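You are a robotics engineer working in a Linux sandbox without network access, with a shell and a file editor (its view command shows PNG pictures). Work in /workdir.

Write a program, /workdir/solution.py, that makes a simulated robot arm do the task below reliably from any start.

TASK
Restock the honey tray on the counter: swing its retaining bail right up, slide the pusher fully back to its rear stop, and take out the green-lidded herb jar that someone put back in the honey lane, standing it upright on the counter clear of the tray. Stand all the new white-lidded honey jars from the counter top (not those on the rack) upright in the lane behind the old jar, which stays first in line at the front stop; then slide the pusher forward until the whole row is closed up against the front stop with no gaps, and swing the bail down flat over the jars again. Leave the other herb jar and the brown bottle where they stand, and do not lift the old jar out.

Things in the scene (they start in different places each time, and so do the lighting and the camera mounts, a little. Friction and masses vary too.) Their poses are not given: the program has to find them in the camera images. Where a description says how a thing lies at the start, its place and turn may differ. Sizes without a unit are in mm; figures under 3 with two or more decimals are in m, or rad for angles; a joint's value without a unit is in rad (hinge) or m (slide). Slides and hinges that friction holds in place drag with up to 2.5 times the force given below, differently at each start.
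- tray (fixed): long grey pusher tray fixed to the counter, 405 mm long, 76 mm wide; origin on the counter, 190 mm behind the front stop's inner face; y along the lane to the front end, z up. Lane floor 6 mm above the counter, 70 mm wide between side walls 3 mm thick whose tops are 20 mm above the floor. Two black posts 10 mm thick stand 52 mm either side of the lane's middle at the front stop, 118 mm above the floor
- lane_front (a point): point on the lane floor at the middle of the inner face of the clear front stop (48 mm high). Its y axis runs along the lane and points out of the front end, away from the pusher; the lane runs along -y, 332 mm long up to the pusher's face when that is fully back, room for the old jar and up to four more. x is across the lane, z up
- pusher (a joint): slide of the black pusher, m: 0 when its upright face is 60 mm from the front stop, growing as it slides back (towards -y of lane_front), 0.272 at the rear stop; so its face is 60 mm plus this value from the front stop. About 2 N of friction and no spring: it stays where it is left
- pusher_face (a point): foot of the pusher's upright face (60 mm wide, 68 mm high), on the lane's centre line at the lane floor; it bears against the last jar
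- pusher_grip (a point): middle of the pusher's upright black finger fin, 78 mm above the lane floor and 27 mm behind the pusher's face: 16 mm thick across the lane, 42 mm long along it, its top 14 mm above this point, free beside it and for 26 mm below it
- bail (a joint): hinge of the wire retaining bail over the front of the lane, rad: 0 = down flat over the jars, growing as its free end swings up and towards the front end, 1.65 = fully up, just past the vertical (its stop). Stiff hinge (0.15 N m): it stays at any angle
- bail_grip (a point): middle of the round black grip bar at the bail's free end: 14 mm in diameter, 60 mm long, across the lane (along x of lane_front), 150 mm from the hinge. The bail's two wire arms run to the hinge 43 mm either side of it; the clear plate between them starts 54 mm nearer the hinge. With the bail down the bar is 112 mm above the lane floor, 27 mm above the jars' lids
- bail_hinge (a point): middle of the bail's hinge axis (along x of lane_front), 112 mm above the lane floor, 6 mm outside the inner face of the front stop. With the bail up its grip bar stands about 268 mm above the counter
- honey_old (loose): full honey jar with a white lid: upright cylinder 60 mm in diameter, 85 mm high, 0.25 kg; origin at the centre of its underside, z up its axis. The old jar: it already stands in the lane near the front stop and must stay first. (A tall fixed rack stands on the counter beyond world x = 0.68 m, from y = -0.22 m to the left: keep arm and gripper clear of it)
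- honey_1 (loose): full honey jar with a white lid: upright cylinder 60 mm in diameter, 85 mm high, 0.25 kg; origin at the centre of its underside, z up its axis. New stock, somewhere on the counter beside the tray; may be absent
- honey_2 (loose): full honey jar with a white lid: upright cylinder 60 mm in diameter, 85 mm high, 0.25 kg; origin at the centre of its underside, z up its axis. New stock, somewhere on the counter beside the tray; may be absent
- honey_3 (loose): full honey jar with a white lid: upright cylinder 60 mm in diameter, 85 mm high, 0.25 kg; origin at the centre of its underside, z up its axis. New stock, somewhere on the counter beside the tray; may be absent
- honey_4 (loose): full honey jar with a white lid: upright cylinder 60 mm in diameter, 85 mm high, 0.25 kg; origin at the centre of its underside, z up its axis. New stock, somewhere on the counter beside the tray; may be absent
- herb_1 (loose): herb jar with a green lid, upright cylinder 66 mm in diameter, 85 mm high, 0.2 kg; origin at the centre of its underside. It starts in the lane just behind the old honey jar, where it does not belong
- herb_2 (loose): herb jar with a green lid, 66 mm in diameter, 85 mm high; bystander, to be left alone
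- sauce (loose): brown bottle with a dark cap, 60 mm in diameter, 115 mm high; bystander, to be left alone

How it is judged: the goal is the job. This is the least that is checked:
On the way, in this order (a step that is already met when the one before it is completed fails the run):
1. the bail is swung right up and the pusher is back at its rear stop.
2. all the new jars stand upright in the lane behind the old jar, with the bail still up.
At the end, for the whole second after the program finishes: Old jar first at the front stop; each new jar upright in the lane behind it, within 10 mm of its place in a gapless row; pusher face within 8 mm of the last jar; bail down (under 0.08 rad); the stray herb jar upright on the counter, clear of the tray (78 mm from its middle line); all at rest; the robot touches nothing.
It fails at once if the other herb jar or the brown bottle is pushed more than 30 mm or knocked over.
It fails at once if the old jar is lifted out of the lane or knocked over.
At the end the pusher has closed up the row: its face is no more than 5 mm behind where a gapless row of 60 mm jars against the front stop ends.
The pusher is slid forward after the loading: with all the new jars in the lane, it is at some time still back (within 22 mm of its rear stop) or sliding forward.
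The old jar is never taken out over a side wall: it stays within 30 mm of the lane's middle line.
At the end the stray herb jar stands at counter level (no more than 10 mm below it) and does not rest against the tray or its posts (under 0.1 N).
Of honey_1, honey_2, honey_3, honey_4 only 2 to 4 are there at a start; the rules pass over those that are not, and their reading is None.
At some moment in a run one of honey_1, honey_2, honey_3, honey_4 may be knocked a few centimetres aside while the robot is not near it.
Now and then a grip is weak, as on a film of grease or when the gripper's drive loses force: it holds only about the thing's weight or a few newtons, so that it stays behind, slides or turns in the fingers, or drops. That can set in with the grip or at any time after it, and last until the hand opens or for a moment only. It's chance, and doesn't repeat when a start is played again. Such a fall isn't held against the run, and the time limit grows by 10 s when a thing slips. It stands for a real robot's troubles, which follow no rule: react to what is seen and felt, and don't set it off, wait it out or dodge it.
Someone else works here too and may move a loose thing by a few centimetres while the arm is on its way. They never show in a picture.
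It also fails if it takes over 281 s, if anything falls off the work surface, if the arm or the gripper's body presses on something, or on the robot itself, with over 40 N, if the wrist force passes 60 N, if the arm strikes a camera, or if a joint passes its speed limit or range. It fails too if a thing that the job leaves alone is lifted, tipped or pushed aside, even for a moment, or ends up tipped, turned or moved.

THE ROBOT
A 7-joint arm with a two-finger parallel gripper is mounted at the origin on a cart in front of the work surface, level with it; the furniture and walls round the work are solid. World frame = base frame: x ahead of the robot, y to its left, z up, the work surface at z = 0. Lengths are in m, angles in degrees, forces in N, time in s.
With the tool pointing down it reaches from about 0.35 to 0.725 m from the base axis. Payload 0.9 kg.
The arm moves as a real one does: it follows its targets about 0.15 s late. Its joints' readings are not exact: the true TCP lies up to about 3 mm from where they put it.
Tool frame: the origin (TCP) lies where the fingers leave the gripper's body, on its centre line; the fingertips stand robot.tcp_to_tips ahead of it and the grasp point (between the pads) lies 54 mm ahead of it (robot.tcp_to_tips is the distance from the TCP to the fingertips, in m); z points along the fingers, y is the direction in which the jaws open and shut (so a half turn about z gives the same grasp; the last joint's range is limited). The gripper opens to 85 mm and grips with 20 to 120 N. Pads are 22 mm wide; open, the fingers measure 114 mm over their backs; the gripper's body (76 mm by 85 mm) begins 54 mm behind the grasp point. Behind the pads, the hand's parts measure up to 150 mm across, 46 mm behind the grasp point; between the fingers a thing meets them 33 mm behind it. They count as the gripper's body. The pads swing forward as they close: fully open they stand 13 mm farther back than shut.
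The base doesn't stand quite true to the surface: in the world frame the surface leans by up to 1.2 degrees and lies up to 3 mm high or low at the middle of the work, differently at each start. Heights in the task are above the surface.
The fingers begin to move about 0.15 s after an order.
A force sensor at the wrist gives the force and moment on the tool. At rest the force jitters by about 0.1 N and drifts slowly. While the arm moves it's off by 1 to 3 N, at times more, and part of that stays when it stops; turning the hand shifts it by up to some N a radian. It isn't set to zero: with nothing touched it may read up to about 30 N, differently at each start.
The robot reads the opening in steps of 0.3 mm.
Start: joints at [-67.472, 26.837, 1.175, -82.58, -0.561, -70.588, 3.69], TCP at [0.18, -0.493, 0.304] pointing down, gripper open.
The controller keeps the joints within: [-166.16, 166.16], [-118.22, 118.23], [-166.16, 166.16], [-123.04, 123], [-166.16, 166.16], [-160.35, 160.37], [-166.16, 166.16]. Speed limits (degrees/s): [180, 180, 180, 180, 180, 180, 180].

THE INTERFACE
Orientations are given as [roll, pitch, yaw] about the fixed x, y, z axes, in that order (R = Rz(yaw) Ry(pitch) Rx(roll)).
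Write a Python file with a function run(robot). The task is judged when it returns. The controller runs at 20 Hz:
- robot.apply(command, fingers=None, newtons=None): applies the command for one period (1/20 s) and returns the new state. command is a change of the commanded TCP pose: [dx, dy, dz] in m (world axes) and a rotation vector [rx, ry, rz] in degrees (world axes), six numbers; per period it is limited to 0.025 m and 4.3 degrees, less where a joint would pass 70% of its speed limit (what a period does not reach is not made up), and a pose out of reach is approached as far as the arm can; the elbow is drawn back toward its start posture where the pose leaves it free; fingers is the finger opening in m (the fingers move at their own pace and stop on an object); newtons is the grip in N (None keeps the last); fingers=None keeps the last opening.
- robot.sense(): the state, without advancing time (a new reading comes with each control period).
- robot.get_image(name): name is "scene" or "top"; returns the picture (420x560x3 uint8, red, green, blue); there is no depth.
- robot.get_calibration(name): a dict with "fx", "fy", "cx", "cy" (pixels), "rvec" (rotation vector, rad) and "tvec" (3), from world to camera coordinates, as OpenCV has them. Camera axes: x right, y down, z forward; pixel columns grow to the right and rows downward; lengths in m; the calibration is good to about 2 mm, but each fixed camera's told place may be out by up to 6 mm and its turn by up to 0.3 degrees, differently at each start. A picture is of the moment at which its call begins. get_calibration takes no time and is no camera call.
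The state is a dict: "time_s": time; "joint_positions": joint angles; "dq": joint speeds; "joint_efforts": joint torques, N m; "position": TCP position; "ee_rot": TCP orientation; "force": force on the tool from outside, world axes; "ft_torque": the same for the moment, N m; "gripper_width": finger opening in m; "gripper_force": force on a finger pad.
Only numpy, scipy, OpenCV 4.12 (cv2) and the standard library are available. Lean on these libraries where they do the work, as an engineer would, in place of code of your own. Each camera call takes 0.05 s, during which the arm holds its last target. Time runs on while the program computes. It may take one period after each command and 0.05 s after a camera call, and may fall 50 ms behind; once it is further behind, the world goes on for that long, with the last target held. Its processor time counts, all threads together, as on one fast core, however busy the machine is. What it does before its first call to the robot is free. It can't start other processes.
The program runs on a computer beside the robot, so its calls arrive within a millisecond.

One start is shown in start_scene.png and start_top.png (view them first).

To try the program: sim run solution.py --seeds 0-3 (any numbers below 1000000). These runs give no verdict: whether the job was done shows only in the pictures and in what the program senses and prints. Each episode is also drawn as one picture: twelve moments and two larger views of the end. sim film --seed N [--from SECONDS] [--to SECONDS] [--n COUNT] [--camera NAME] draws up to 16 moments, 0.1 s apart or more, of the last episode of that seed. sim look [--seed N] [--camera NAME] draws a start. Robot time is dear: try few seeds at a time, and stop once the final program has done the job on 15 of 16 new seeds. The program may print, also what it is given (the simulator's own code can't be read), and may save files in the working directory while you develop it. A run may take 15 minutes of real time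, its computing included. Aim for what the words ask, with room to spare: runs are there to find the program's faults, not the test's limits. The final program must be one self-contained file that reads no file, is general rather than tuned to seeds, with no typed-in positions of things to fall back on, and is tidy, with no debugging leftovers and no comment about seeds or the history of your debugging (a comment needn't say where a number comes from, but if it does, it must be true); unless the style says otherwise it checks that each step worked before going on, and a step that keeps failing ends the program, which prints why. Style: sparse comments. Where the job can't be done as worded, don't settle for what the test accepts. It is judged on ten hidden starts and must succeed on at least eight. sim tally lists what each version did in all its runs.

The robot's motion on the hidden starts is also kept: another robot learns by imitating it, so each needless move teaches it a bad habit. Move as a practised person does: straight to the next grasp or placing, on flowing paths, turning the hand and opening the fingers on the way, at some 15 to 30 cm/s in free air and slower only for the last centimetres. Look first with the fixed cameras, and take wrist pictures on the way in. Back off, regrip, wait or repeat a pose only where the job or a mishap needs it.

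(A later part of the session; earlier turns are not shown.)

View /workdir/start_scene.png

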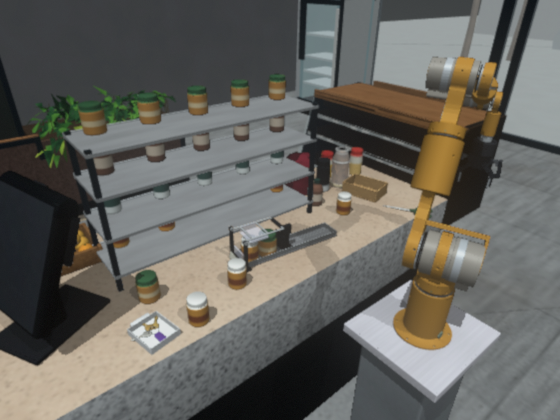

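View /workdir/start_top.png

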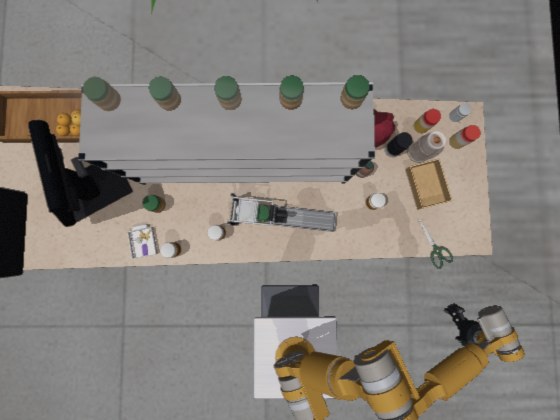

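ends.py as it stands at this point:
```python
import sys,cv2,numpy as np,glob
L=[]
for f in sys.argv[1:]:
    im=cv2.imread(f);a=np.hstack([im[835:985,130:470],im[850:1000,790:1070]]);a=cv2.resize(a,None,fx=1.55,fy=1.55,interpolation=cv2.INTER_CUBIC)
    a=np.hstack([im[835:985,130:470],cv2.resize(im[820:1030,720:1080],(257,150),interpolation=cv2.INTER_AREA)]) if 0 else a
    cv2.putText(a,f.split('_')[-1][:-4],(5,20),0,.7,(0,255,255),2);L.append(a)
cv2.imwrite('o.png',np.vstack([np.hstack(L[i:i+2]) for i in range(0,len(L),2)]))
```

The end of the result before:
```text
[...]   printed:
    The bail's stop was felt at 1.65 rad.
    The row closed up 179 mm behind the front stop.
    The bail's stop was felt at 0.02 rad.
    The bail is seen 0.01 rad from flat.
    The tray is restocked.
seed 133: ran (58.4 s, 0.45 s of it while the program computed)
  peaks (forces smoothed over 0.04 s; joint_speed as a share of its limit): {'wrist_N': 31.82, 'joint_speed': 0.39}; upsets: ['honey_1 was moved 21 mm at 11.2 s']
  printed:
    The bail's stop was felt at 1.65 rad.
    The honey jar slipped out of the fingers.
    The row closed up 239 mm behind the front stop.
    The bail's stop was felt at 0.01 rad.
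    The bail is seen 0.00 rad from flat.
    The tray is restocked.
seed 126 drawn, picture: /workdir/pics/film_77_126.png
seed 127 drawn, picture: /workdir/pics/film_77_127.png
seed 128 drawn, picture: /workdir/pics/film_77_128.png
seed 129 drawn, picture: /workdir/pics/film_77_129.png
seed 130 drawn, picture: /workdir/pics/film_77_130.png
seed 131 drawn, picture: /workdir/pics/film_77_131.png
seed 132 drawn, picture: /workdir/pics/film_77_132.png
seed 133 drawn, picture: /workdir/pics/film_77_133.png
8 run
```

```bash
cd /workdir; python3 ends.py pics/film_77_1{26,27,28,29,30,31,32,33}.png
```

View /workdir/o.png

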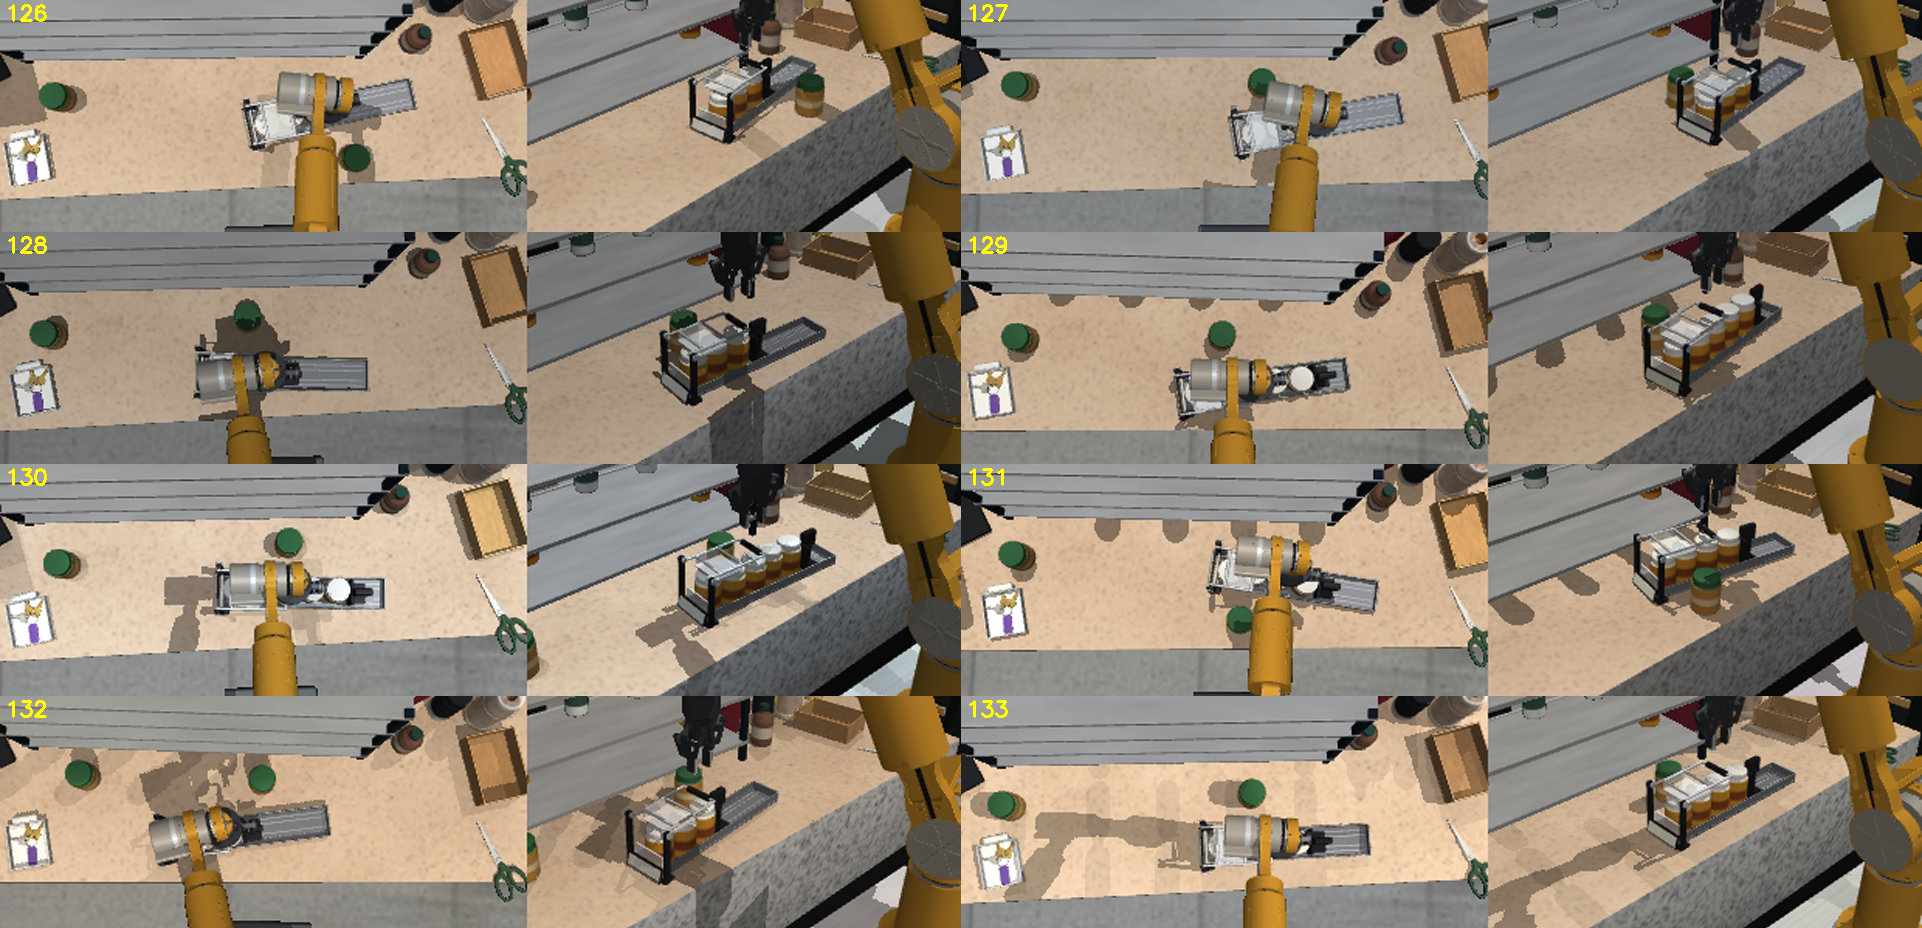

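```bash
cd /workdir; sim run solution.py --seeds 134-141 > last.txt 2>&1; cut -c1-260 last.txt; python3 ends.py $(grep -o '/workdir/pics/film[^ ]*png' last.txt)
```

View /workdir/o.png

```text
seed 134: ran (48.35 s, 0.45 s of it while the program computed)
  peaks (forces smoothed over 0.04 s; joint_speed as a share of its limit): {'wrist_N': 32.57, 'joint_speed': 0.37}; upsets: ['honey_1 knocked at 9.4 s', 'honey_1 was moved 31 mm at 21.4 s']
  printed:
    The bail's stop was felt at 1.64 rad.
    The row closed up 179 mm behind the front stop.
    The bail's stop was felt at 0.01 rad.
    The bail is seen 0.00 rad from flat.
    The tray is restocked.
seed 135: ran (56.03 s, 0.28 s of it while the program computed)
  peaks (forces smoothed over 0.04 s; joint_speed as a share of its limit): {'wrist_N': 30.55, 'joint_speed': 0.4}; upsets: ['honey_2 knocked at 42.0 s']
  printed:
    The bail's stop was felt at 1.66 rad.
    The row closed up 239 mm behind the front stop.
    The bail's stop was felt at 0.04 rad.
    The bail is seen nan rad from flat.
    The tray is restocked.
seed 136: ran (53.05 s, 0.25 s of it while the program computed)
  peaks (forces smoothed over 0.04 s; joint_speed as a share of its limit): {'wrist_N': 34.7, 'joint_speed': 0.4}; upsets: ['honey_1 was moved 29 mm at 21.1 s', 'honey_2 knocked at 49.4 s']
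  printed:
    The bail's stop was felt at 1.64 rad.
    The step 'load_jar' did not go as planned; looking again.
    The row closed up 180 mm behind the front stop.
    The bail's stop was felt at 0.01 rad.
    The bail is seen 0.00 rad from flat.
    The tray is restocked.
seed 137: ran (48.53 s, 0.47 s of it while the program computed)
  peaks (forces smoothed over 0.04 s; joint_speed as a share of its limit): {'wrist_N': 33.69, 'joint_speed': 0.39}; upsets: ['honey_1 was moved 26 mm at 3.7 s']
  printed:
    The bail's stop was felt at 1.65 rad.
    The row closed up 180 mm behind the front stop.
    The bail's stop was felt at 0.02 rad.
    The bail is seen 0.01 rad from flat.
    The tray is restocked.
seed 138: ran (1.81 s, 0.36 s of it while the program computed)
  peaks (forces smoothed over 0.04 s; joint_speed as a share of its limit): {'wrist_N': 0.06, 'joint_speed': 0.0}
  printed:
    Stopped: the new jars or the pusher are not to be seen.
seed 139: ran (63.75 s, 0.2 s of it while the program computed)
  peaks (forces smoothed over 0.04 s; joint_speed as a share of its limit): {'wrist_N': 29.83, 'joint_speed': 0.37}; upsets: ['honey_4 knocked at 31.7 s']
  printed:
    The bail's stop was felt at 1.64 rad.
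    The row closed up 298 mm behind the front stop.
    The bail's stop was felt at -0.02 rad.
    The bail is seen 0.00 rad from flat.
    The tray is restocked.
seed 140: ran (61.87 s, 0.32 s of it while the program computed)
  peaks (forces smoothed over 0.04 s; joint_speed as a share of its limit): {'wrist_N': 32.51, 'joint_speed': 0.37}; upsets: ['honey_1 was moved 17 mm at 20.3 s', 'honey_3 knocked at 25.5 s']
  printed:
    The bail's stop was felt at 1.65 rad.
    The row closed up 299 mm behind the front stop.
    The bail's stop was felt at 0.02 rad.
    The bail is seen -0.01 rad from flat.
    The tray is restocked.
seed 141: ran (60.91 s, 0.26 s of it while the program computed)
  peaks (forces smoothed over 0.04 s; joint_speed as a share of its limit): {'wrist_N': 32.03, 'joint_speed': 0.35}; upsets: ['honey_1 was moved 33 mm at 12.5 s']
  printed:
    The bail's stop was felt at 1.64 rad.
    The row closed up 300 mm behind the front stop.
    The bail's stop was felt at -0.03 rad.
    The bail is seen 0.01 rad from flat.
    The tray is restocked.
seed 134 drawn, picture: /workdir/pics/film_85_134.png
seed 135 drawn, picture: /workdir/pics/film_85_135.png
seed 136 drawn, picture: /workdir/pics/film_85_136.png
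seed 137 drawn, picture: /workdir/pics/film_85_137.png
seed 138 drawn, picture: /workdir/pics/film_85_138.png
seed 139 drawn, picture: /workdir/pics/film_85_139.png
seed 140 drawn, picture: /workdir/pics/film_85_140.png
seed 141 drawn, picture: /workdir/pics/film_85_141.png
8 run
```

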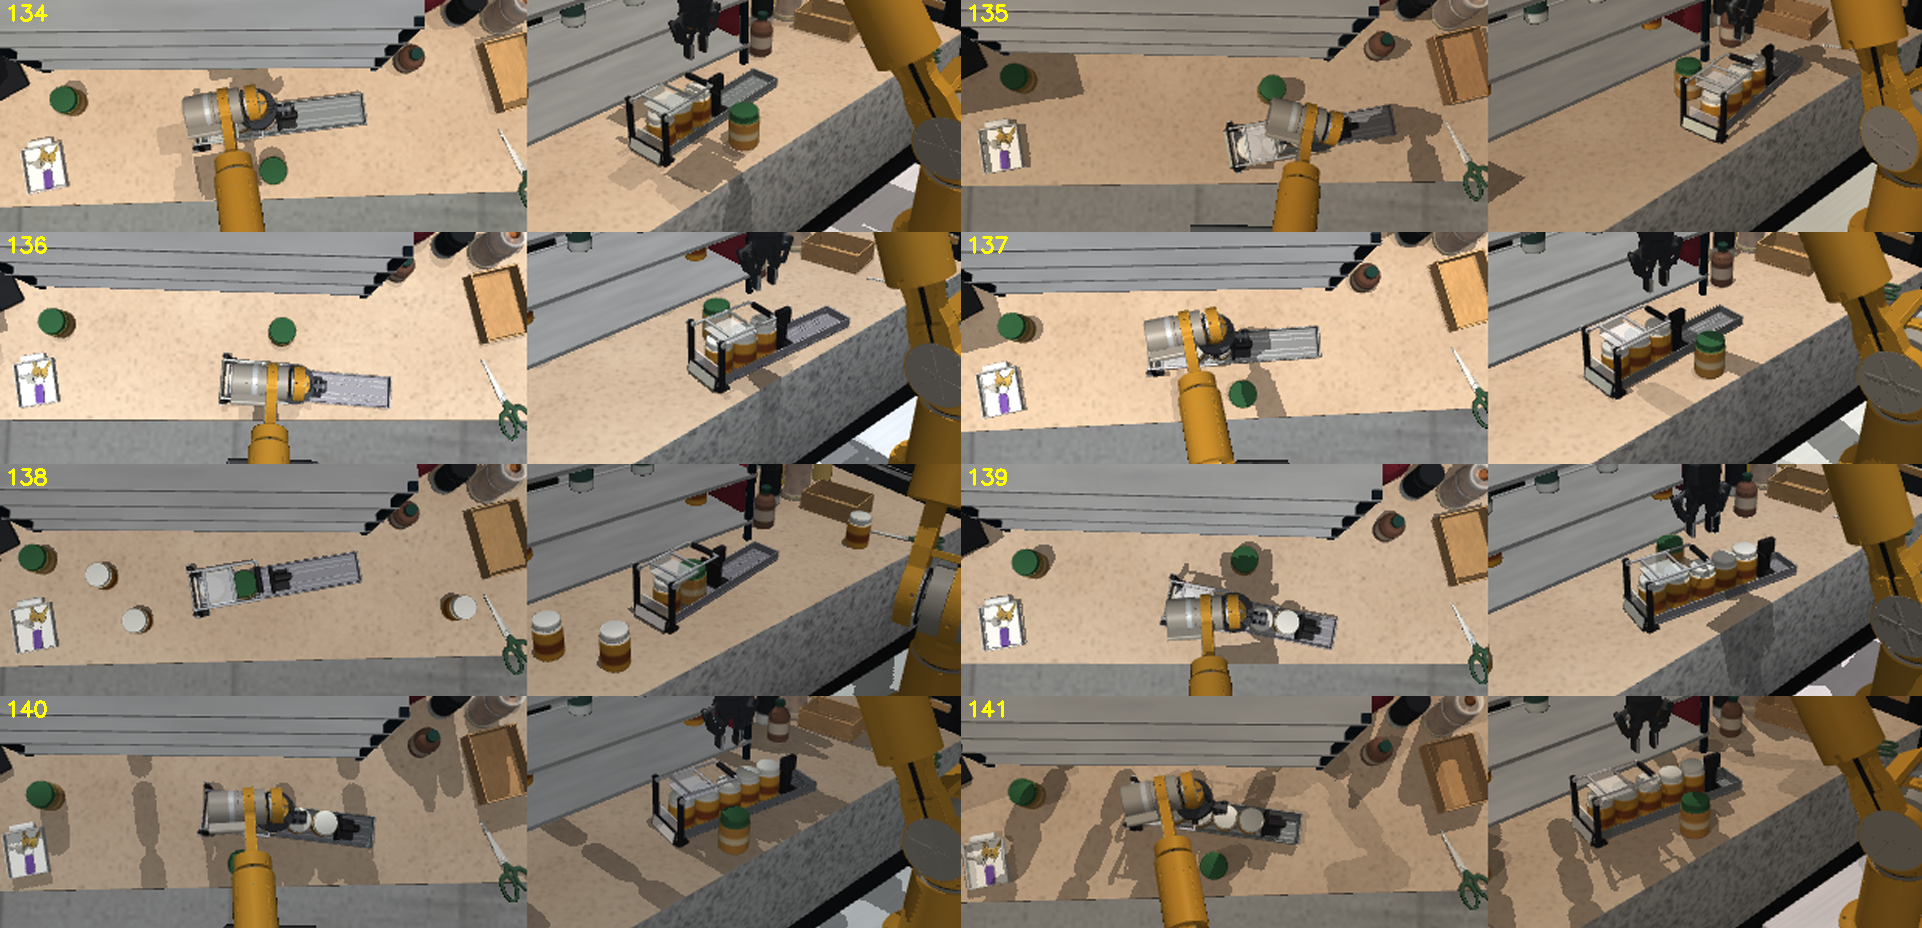

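```bash
cd /workdir; sim run dev.py --seeds 138 2>&1 | tail -6; sed -n 1,330p src/b_vision.py; ls; 
```

```text
  peaks (forces smoothed over 0.04 s; joint_speed as a share of its limit): {'wrist_N': 0.06, 'joint_speed': 0.0}
  printed:
    Stopped: the new jars or the pusher are not to be seen.
    rec/97070.pkl 4 pictures
seed 138 drawn, picture: /workdir/pics/film_86_138.png
1 run
# ---------------------------------------------------------------- seeing

class Camera:
    def __init__(self, calibration):
        self.rotation = Rotation.from_rotvec(calibration["rvec"]).as_matrix()
        self.shift = np.asarray(calibration["tvec"], float)
        self.focal = np.array([calibration["fx"], calibration["fy"]])
        self.middle = np.array([calibration["cx"], calibration["cy"]])
        self.position = -self.shift @ self.rotation
        self.overhead = self.rotation[2, 2] < -0.9

    def depth(self, points):
        return points @ self.rotation[2] + self.shift[2]

    def project(self, points):
        p = points @ self.rotation.T + self.shift
        return (p[..., :2] / p[..., 2:] * self.focal + self.middle).astype(np.float32)

    def unhidden(self, links):
        """A picture-sized mask that is 0 where the arm's capsules are and 1 elsewhere."""
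        mask = np.ones((420, 560), np.float32)
        for a, b, radius in links:
            points = np.linspace(a, b, 2 + int(2 * np.linalg.norm(b - a) / radius))
            for (u, v), depth in zip(self.project(points), self.depth(points)):
                cv2.circle(mask, (int(u), int(v)), int(radius * self.focal[0] / depth + 2), 0, -1)
        return mask

    def sees(self, xy, links):
        """Whether a jar at a place would show past the arm."""
        outline = np.r_[xy, 0] + np.r_[ring(0.033, JAR_HEIGHT, 8), ring(0.02, 0.03, 4)]
        u, v = np.clip(self.project(outline), 0, [559, 419]).astype(int).T
        return self.unhidden(links)[v, u].mean() > 0.9


class View:
    """One picture as colour-class maps, with the parts that the arm hides masked out."""

    def __init__(self, camera, image, links):
        self.camera = camera
        self.clear = camera.unhidden(links)
        # Once haze is taken off, log colour ratios ignore shadows; they are scaled by the counter's own.
        haze = 0.8 * np.percentile(image[::4, ::4], 1, axis=(0, 1)).astype(np.float32)
        red, green, self.blue = cv2.split(cv2.log(np.maximum(image - haze, 0) + 4))
        warm, self.cool = red - self.blue, green - red
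        patch = grid(np.linspace(0.40, 0.65, 20), np.linspace(-0.4, 0.45, 50), [0.0])
        patch = patch[self.sample(self.clear, patch) > 0.9]
        neutral, counter = np.percentile(self.sample(warm, patch), [4, 55]).astype(np.float32)
        self.warm = (warm - neutral) / max(counter - neutral, np.float32(0.2))
        self.cool -= np.median(self.sample(self.cool, patch))
        self.light = green - np.median(self.sample(green, patch))
        self.green = ramp(self.cool, 0.15, 0.28) * ramp(self.light, -2.2, -1.7)
        self.white = ramp(self.warm, 0.9, 0.35) * ramp(self.light, -1.0, -0.7) * (1 - self.green)
        self.amber = ramp(self.warm, 1.15, 1.7)

    def sample(self, plane, points):
        uv = self.camera.project(points)
        values = cv2.remap(plane, np.atleast_2d(uv[..., 0]), np.atleast_2d(uv[..., 1]), cv2.INTER_LINEAR)
        return values.reshape(points.shape[:-1])

    def pattern(self, plane, centres, offsets):
        """Values of a plane at the same pattern of offsets round each of the centres."""
        middle = centres.mean(0) + offsets.mean(0)
        shape = self.camera.project(centres.mean(0) + offsets) - self.camera.project(middle)
        uv = self.camera.project(centres + offsets.mean(0))
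        return cv2.remap(plane, uv[:, :1] + shape[:, 0], uv[:, 1:] + shape[:, 1], cv2.INTER_LINEAR)

    def jar_score(self, kind, centres):
        """How much each place looks like a standing jar: 0 to 1, or NaN where it is hidden."""
        lid = self.white if kind == "honey" else self.green
        radius = RADIUS[kind] - 0.0015

        def look(plane, offsets):
            return self.pattern(plane, centres, offsets)

        face = np.r_[ring(0.02, JAR_HEIGHT, 12), ring(0.009, JAR_HEIGHT, 5)]
        if self.camera.overhead:
            inner, edge, outer = (ring(radius + step, 0.08, 24, np.pi / 4) for step in (-0.004, 0.002, 0.004))
            rim = look(lid, inner) - look(lid, outer)
            if kind == "honey":
                dimmer = look(self.blue, inner) - np.minimum(look(self.blue, edge), look(self.blue, outer))
                rim = 0.6 * rim + 1.5 * dimmer
            quarters = np.clip(rim, 0, 1).reshape(-1, 4, 6).mean(2)
            score = look(lid, face).mean(1) * quarters.prod(1) ** 0.25
            return np.where(look(self.clear, outer).mean(1) > 0.85, score, np.nan)
        towards = self.camera.position - centres.mean(0)
        facing = np.arctan2(towards[1], towards[0])

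        def band(r, heights, span, count):
            return np.vstack([ring(r, z, count, facing - span / 2, span) for z in heights])

        body = band(radius, [0.006, 0.03, 0.05, 0.06], 2.4, 6)
        cap = np.r_[face, band(radius, [0.076], 2.4, 6), ring(radius - 0.004, JAR_HEIGHT, 10)]
        flanks = band(radius + 0.008, [0.02, 0.035, 0.05], 2 * np.pi, 2)
        beyond = ring(radius + 0.009, JAR_HEIGHT, 8, facing + np.pi / 2, np.pi)
        score = (look(self.amber, body).mean(1) * look(lid, cap).mean(1)
                 * (1 - 0.4 * look(self.amber, flanks).mean(1)) * (1 - 0.3 * look(lid, beyond).mean(1)))
        return np.where(look(self.clear, np.r_[body, cap]).mean(1) > 0.9, score, np.nan)

    def best_jar(self, kind, centres):
        """The best of the places, refined: (xy, score), with a score of NaN if it is partly hidden."""
        scores = self.jar_score(kind, centres)
        if np.isnan(scores).all():
            return centres[0, :2], np.nan
        steps = np.arange(-5, 6) * 0.001
        centres = centres[np.nanargmax(scores)] + grid(steps, steps, [0.0])
        scores = self.jar_score(kind, centres)
        if np.isnan(scores).any():
            return centres[:, :2].mean(0), np.nan
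        weights = np.maximum(scores - 0.93 * scores.max(), 1e-9)
        return np.average(centres[:, :2], 0, weights), scores.max()

    def counter_jars(self, kind, lane):
        centres = grid(np.arange(*WORK_X, 0.005), np.arange(*WORK_Y, 0.005), [0.0])
        scores = np.nan_to_num(self.jar_score(kind, centres))
        scores[lane.distance(centres[:, :2]) < 0.055] = 0
        found = []
        while scores.max() > 0.3:
            near = np.linalg.norm(centres - centres[scores.argmax()], axis=1)
            xy, score = self.best_jar(kind, centres[near < 0.008])
            if score > 0.55:
                found.append(xy)
            scores[near < 0.05] = 0
        return found

    def lane_jars(self, kind, lane, start, end):
        """Likely jars with their centres between start and end of the lane: (xy, score), best first."""
        places = grid(np.arange(start, end, 0.002), np.linspace(-0.006, 0.006, 5), [FLOOR])
        scores = np.nan_to_num(self.jar_score(kind, lane.point(places)))
        if kind == "honey":
            # The lane's floor can look white too, but it is ribbed and duller than a lid.
            face = np.r_[ring(0.018, JAR_HEIGHT, 18), ring(0.011, JAR_HEIGHT, 12)]
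            rough = abs(cv2.Laplacian(cv2.GaussianBlur(self.light, (3, 3), 0.6), -1))
            smooth = ramp(np.percentile(self.pattern(rough, lane.point(places), face), 40, axis=1), 0.018, 0.01)
            bright = ramp(np.percentile(self.pattern(self.light, lane.point(places), face), 70, axis=1), 0.04, 0.09)
            scores *= 0.5 + 0.5 * np.maximum(smooth, bright)
        found = []
        while scores.max() > 0.14:
            near = abs(places[:, 0] - places[scores.argmax(), 0])
            found.append((self.best_jar(kind, lane.point(places[near < 0.003]))[0], scores.max()))
            scores[near < 0.052] = 0
        return found

    def fallen_jar(self, kind, earlier):
        """A jar on its side where an earlier view had none: (middle, heading of its lid) or None."""
        amber = self.amber * self.clear
        fresh = amber * (1 - cv2.dilate(earlier.amber * earlier.clear, np.ones((3, 3))))
        centres = grid(np.arange(*WORK_X, 0.006), np.arange(*WORK_Y, 0.006), [0.045])
        patch = self.pattern(fresh, centres, np.r_[ring(0.024, 0, 16), ring(0.012, 0, 8)]).mean(1)
        if patch.max() < 0.25:
            return None
        steps = np.arange(-12, 13) * 0.002
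        centres = centres[patch.argmax()] + grid(steps, steps, [0.0])
        lid = self.white * (0.6 + 0.4 * ramp(self.light, -0.1, 0.1)) if kind == "honey" else self.green
        sides = np.linspace(-1, 1, 5) * (RADIUS[kind] - 0.005)
        body, cap = grid([-0.038, -0.028, -0.01, 0.01, 0.021], sides, [0]), grid([0.031, 0.038], sides * 0.85, [0])
        margin = np.r_[grid([-0.048], sides, [0]), grid([-0.035, -0.01, 0.018], sides[::4] * 1.4, [0])]
        best = (0,)
        for heading in range(0, 360, 4):
            turn = Rotation.from_euler("z", heading, degrees=True).apply
            scores = (self.pattern(amber, centres, turn(body)).mean(1) * self.pattern(lid, centres, turn(cap)).mean(1)
                      * (1 - self.pattern(amber, centres, turn(margin)).mean(1)))
            best = max(best, (scores.max(), heading, scores.argmax()))
        return (centres[best[2], :2], best[1]) if best[0] > 0.2 else None

    def bar_contrast(self, lane, angles, bias):
        """How much darker than its surroundings the bail's bar would be at each of the angles."""
        def darkness(turn, arm):
            s, z = HINGE_S + arm * np.cos(angles + turn), HINGE_Z + arm * np.sin(angles + turn)
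            points = lane.point(np.c_[s, 0 * s, z])[:, None] + np.linspace(-0.024, 0.024, 9)[:, None] * lane.across
            return -np.clip(self.sample(self.light, points + np.r_[bias, 0]), -2, -0.3).mean(1)

        around = [darkness(turn, BAIL_ARM + out) for turn, out in ((-0.1, 0), (0.1, 0), (0, -0.015), (0, 0.015))]
        return darkness(0, BAIL_ARM) - np.mean(around, 0)

    def bottle(self):
        """The brown bottle: a dark green cap on a brown shoulder."""
        centres = grid(np.arange(WORK_X[0], 0.78, 0.004), np.arange(*WORK_Y, 0.004), [0.0])
        cap = ring(0.006, 0.113, 6)
        centres = centres[self.sample(self.cool, centres + cap.mean(0)) > 0.12]
        if len(centres) == 0:
            return None
        cool = self.sample(self.cool, centres[:, None] + cap)
        brown = self.sample(self.cool, centres[:, None] + ring(0.022, 0.082, 16))
        scores = ramp(cool, 0.0, 0.45).mean(1) * ramp(brown, 0.05, -0.2).mean(1)
        return centres[scores.argmax(), :2] if scores.max() > 0.15 else None

    def tray(self):
        """Fit the tray's grey outline, the bail's wires and its black bar."""
        def contrast(plane, lane, points, step, low, high):
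            step = np.array(step)
            a = np.clip(self.sample(plane, lane.point(points + step)), low, high)
            return (a - np.clip(self.sample(plane, lane.point(points - step)), low, high)).mean()

        def misfit(p):
            lane = Lane(*(p * scale))
            total = contrast(self.warm, lane, grid([TRAY_END], across, [0.024]), [0.003, 0, 0], 0, 1)
            for side in (-1, 1):
                wall = grid(np.linspace(0.17, 0.38, 40), [side * 0.038], [0.022])
                wire = grid(np.linspace(0.02, 0.135, 24), [side * 0.045], [HINGE_Z])
                bar = grid([HINGE_S + BAIL_ARM + side * 0.007], across, [HINGE_Z])
                total += contrast(self.warm, lane, wall, [0, side * 0.003, 0], 0, 1)
                total += contrast(self.warm, lane, wire, [0, side * 0.003, 0], 0, 1) * 0.7
                total += contrast(self.light, lane, bar, [side * 0.003, 0, 0], -2, -0.5) * 0.3
            return -total

        across, scale = np.linspace(-0.026, 0.026, 12), np.array([0.001, 0.001, 0.005])
        xs, ys = np.arange(0.30, 0.72, 0.005), np.arange(-0.45, 0.45, 0.005)
        places = grid(xs, ys, [0.04]).reshape(len(xs), len(ys), 3)
        grey = ramp(self.sample(self.warm, places), 0.8, 0.4).astype(np.float32)
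        cells = grid(np.arange(-34, 35) * 0.005, np.arange(-46, 47) * 0.005)
        best = (-np.inf,)
        for heading in np.radians(np.arange(60, 121, 2)):
            s, t = Lane(0, 0, heading).local(cells).T
            margin = np.maximum(abs(s) - 0.202, abs(t) - np.where(s < -0.045, 0.048, 0.038))
            inside, border = margin < 0, (margin >= 0) & (margin < 0.015)
            kernel = (inside / inside.sum() - border / border.sum()).reshape(69, 93)
            fits = cv2.filter2D(grey, -1, kernel) * (xs > 0.40)[:, None]
            _, value, _, (j, i) = cv2.minMaxLoc(fits)
            best = max(best, (value, xs[i] + 0.188 * np.cos(heading), ys[j] + 0.188 * np.sin(heading), heading))
        if best[0] < 0.4:
            raise Failure("the tray is not to be seen")
        fit = np.array(best[1:]) / scale
        fit = min(fit + grid([-8, -4, 0, 4, 8], [-4, 0, 4], [-4, -2, 0, 2, 4]), key=misfit)
        for size in (3, 1):
            simplex = fit + size * np.r_[[[-0.5] * 3], np.eye(3)]
            fit = minimize(misfit, fit, method="Nelder-Mead",
                           options={"initial_simplex": simplex, "xatol": 0.1, "fatol": 0.01}).x
        return Lane(*(fit * scale))

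    def pusher_face(self, lane):
        """How far the pusher's face is behind the front stop, or None if it is not in sight."""
        faces = np.arange(0.12, LANE_LENGTH + 0.012, 0.001)
        centres = lane.point(grid(faces, [0], [0]))[:, None]
        sides = [-0.022, -0.016, 0.016, 0.022]
        black = np.r_[grid([0.004], sides, [0.012, 0.072]), grid(np.linspace(0.006, 0.044, 6), [0], [0.096])]
        before = grid([-0.005], sides, [0.012])
        behind = grid([0.055], [-0.004, 0.004], [0.09])
        black, before, behind = (centres + p @ lane.axes for p in (black, before, behind))
        light = np.clip(self.light, -2.5, -0.3)
        dark = self.sample(light, black).mean(1)
        scores = 0.65 * self.sample(light, before).mean(1) + 0.35 * self.sample(light, behind).mean(1) - dark
        scores[(self.sample(self.clear, black).min(1) < 0.9) | (dark > -0.7)] = 0
        return np.average(faces, 0, np.maximum(scores - 0.95 * scores.max(), 0)) if scores.max() > 0.3 else None

    def counter_map(self):
        """Places on the counter, the free radius round each, and the x of the counter's edge."""
        xs, ys = np.arange(0.30, 0.72, 0.005), np.arange(*WORK_Y, 0.005)
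        places = grid(xs, ys, [0.0]).reshape(len(xs), len(ys), 3)
        bare = (abs(self.sample(self.warm, places) - 1) < 0.4) & (abs(self.sample(self.cool, places)) < 0.12)
        bare = cv2.medianBlur(bare.astype(np.uint8), 3)
        room = cv2.distanceTransform(bare, cv2.DIST_L2, 5) * 0.005
        return places[::3, ::3, :2].reshape(-1, 2), room[::3, ::3].ravel(), xs[np.argmax(bare.mean(1) > 0.5)]


__pycache__
bt.py
build.sh
d.log
data
dev.py
dr.py
drop.py
ed.py
ends.py
ex.pkl
ex.py
ex2.py
grab.py
kin.py
last.txt
lg.py
o.png
o2.png
orth.py
pics
rec
solution.py
src
start_scene.png
start_top.png
t_vis.py
v1.py
v10.py
v2.py
v3.py
v4.py
v5.py
v6.py
v7.py
v8.py
v9.py
z0.png
z1.png
```

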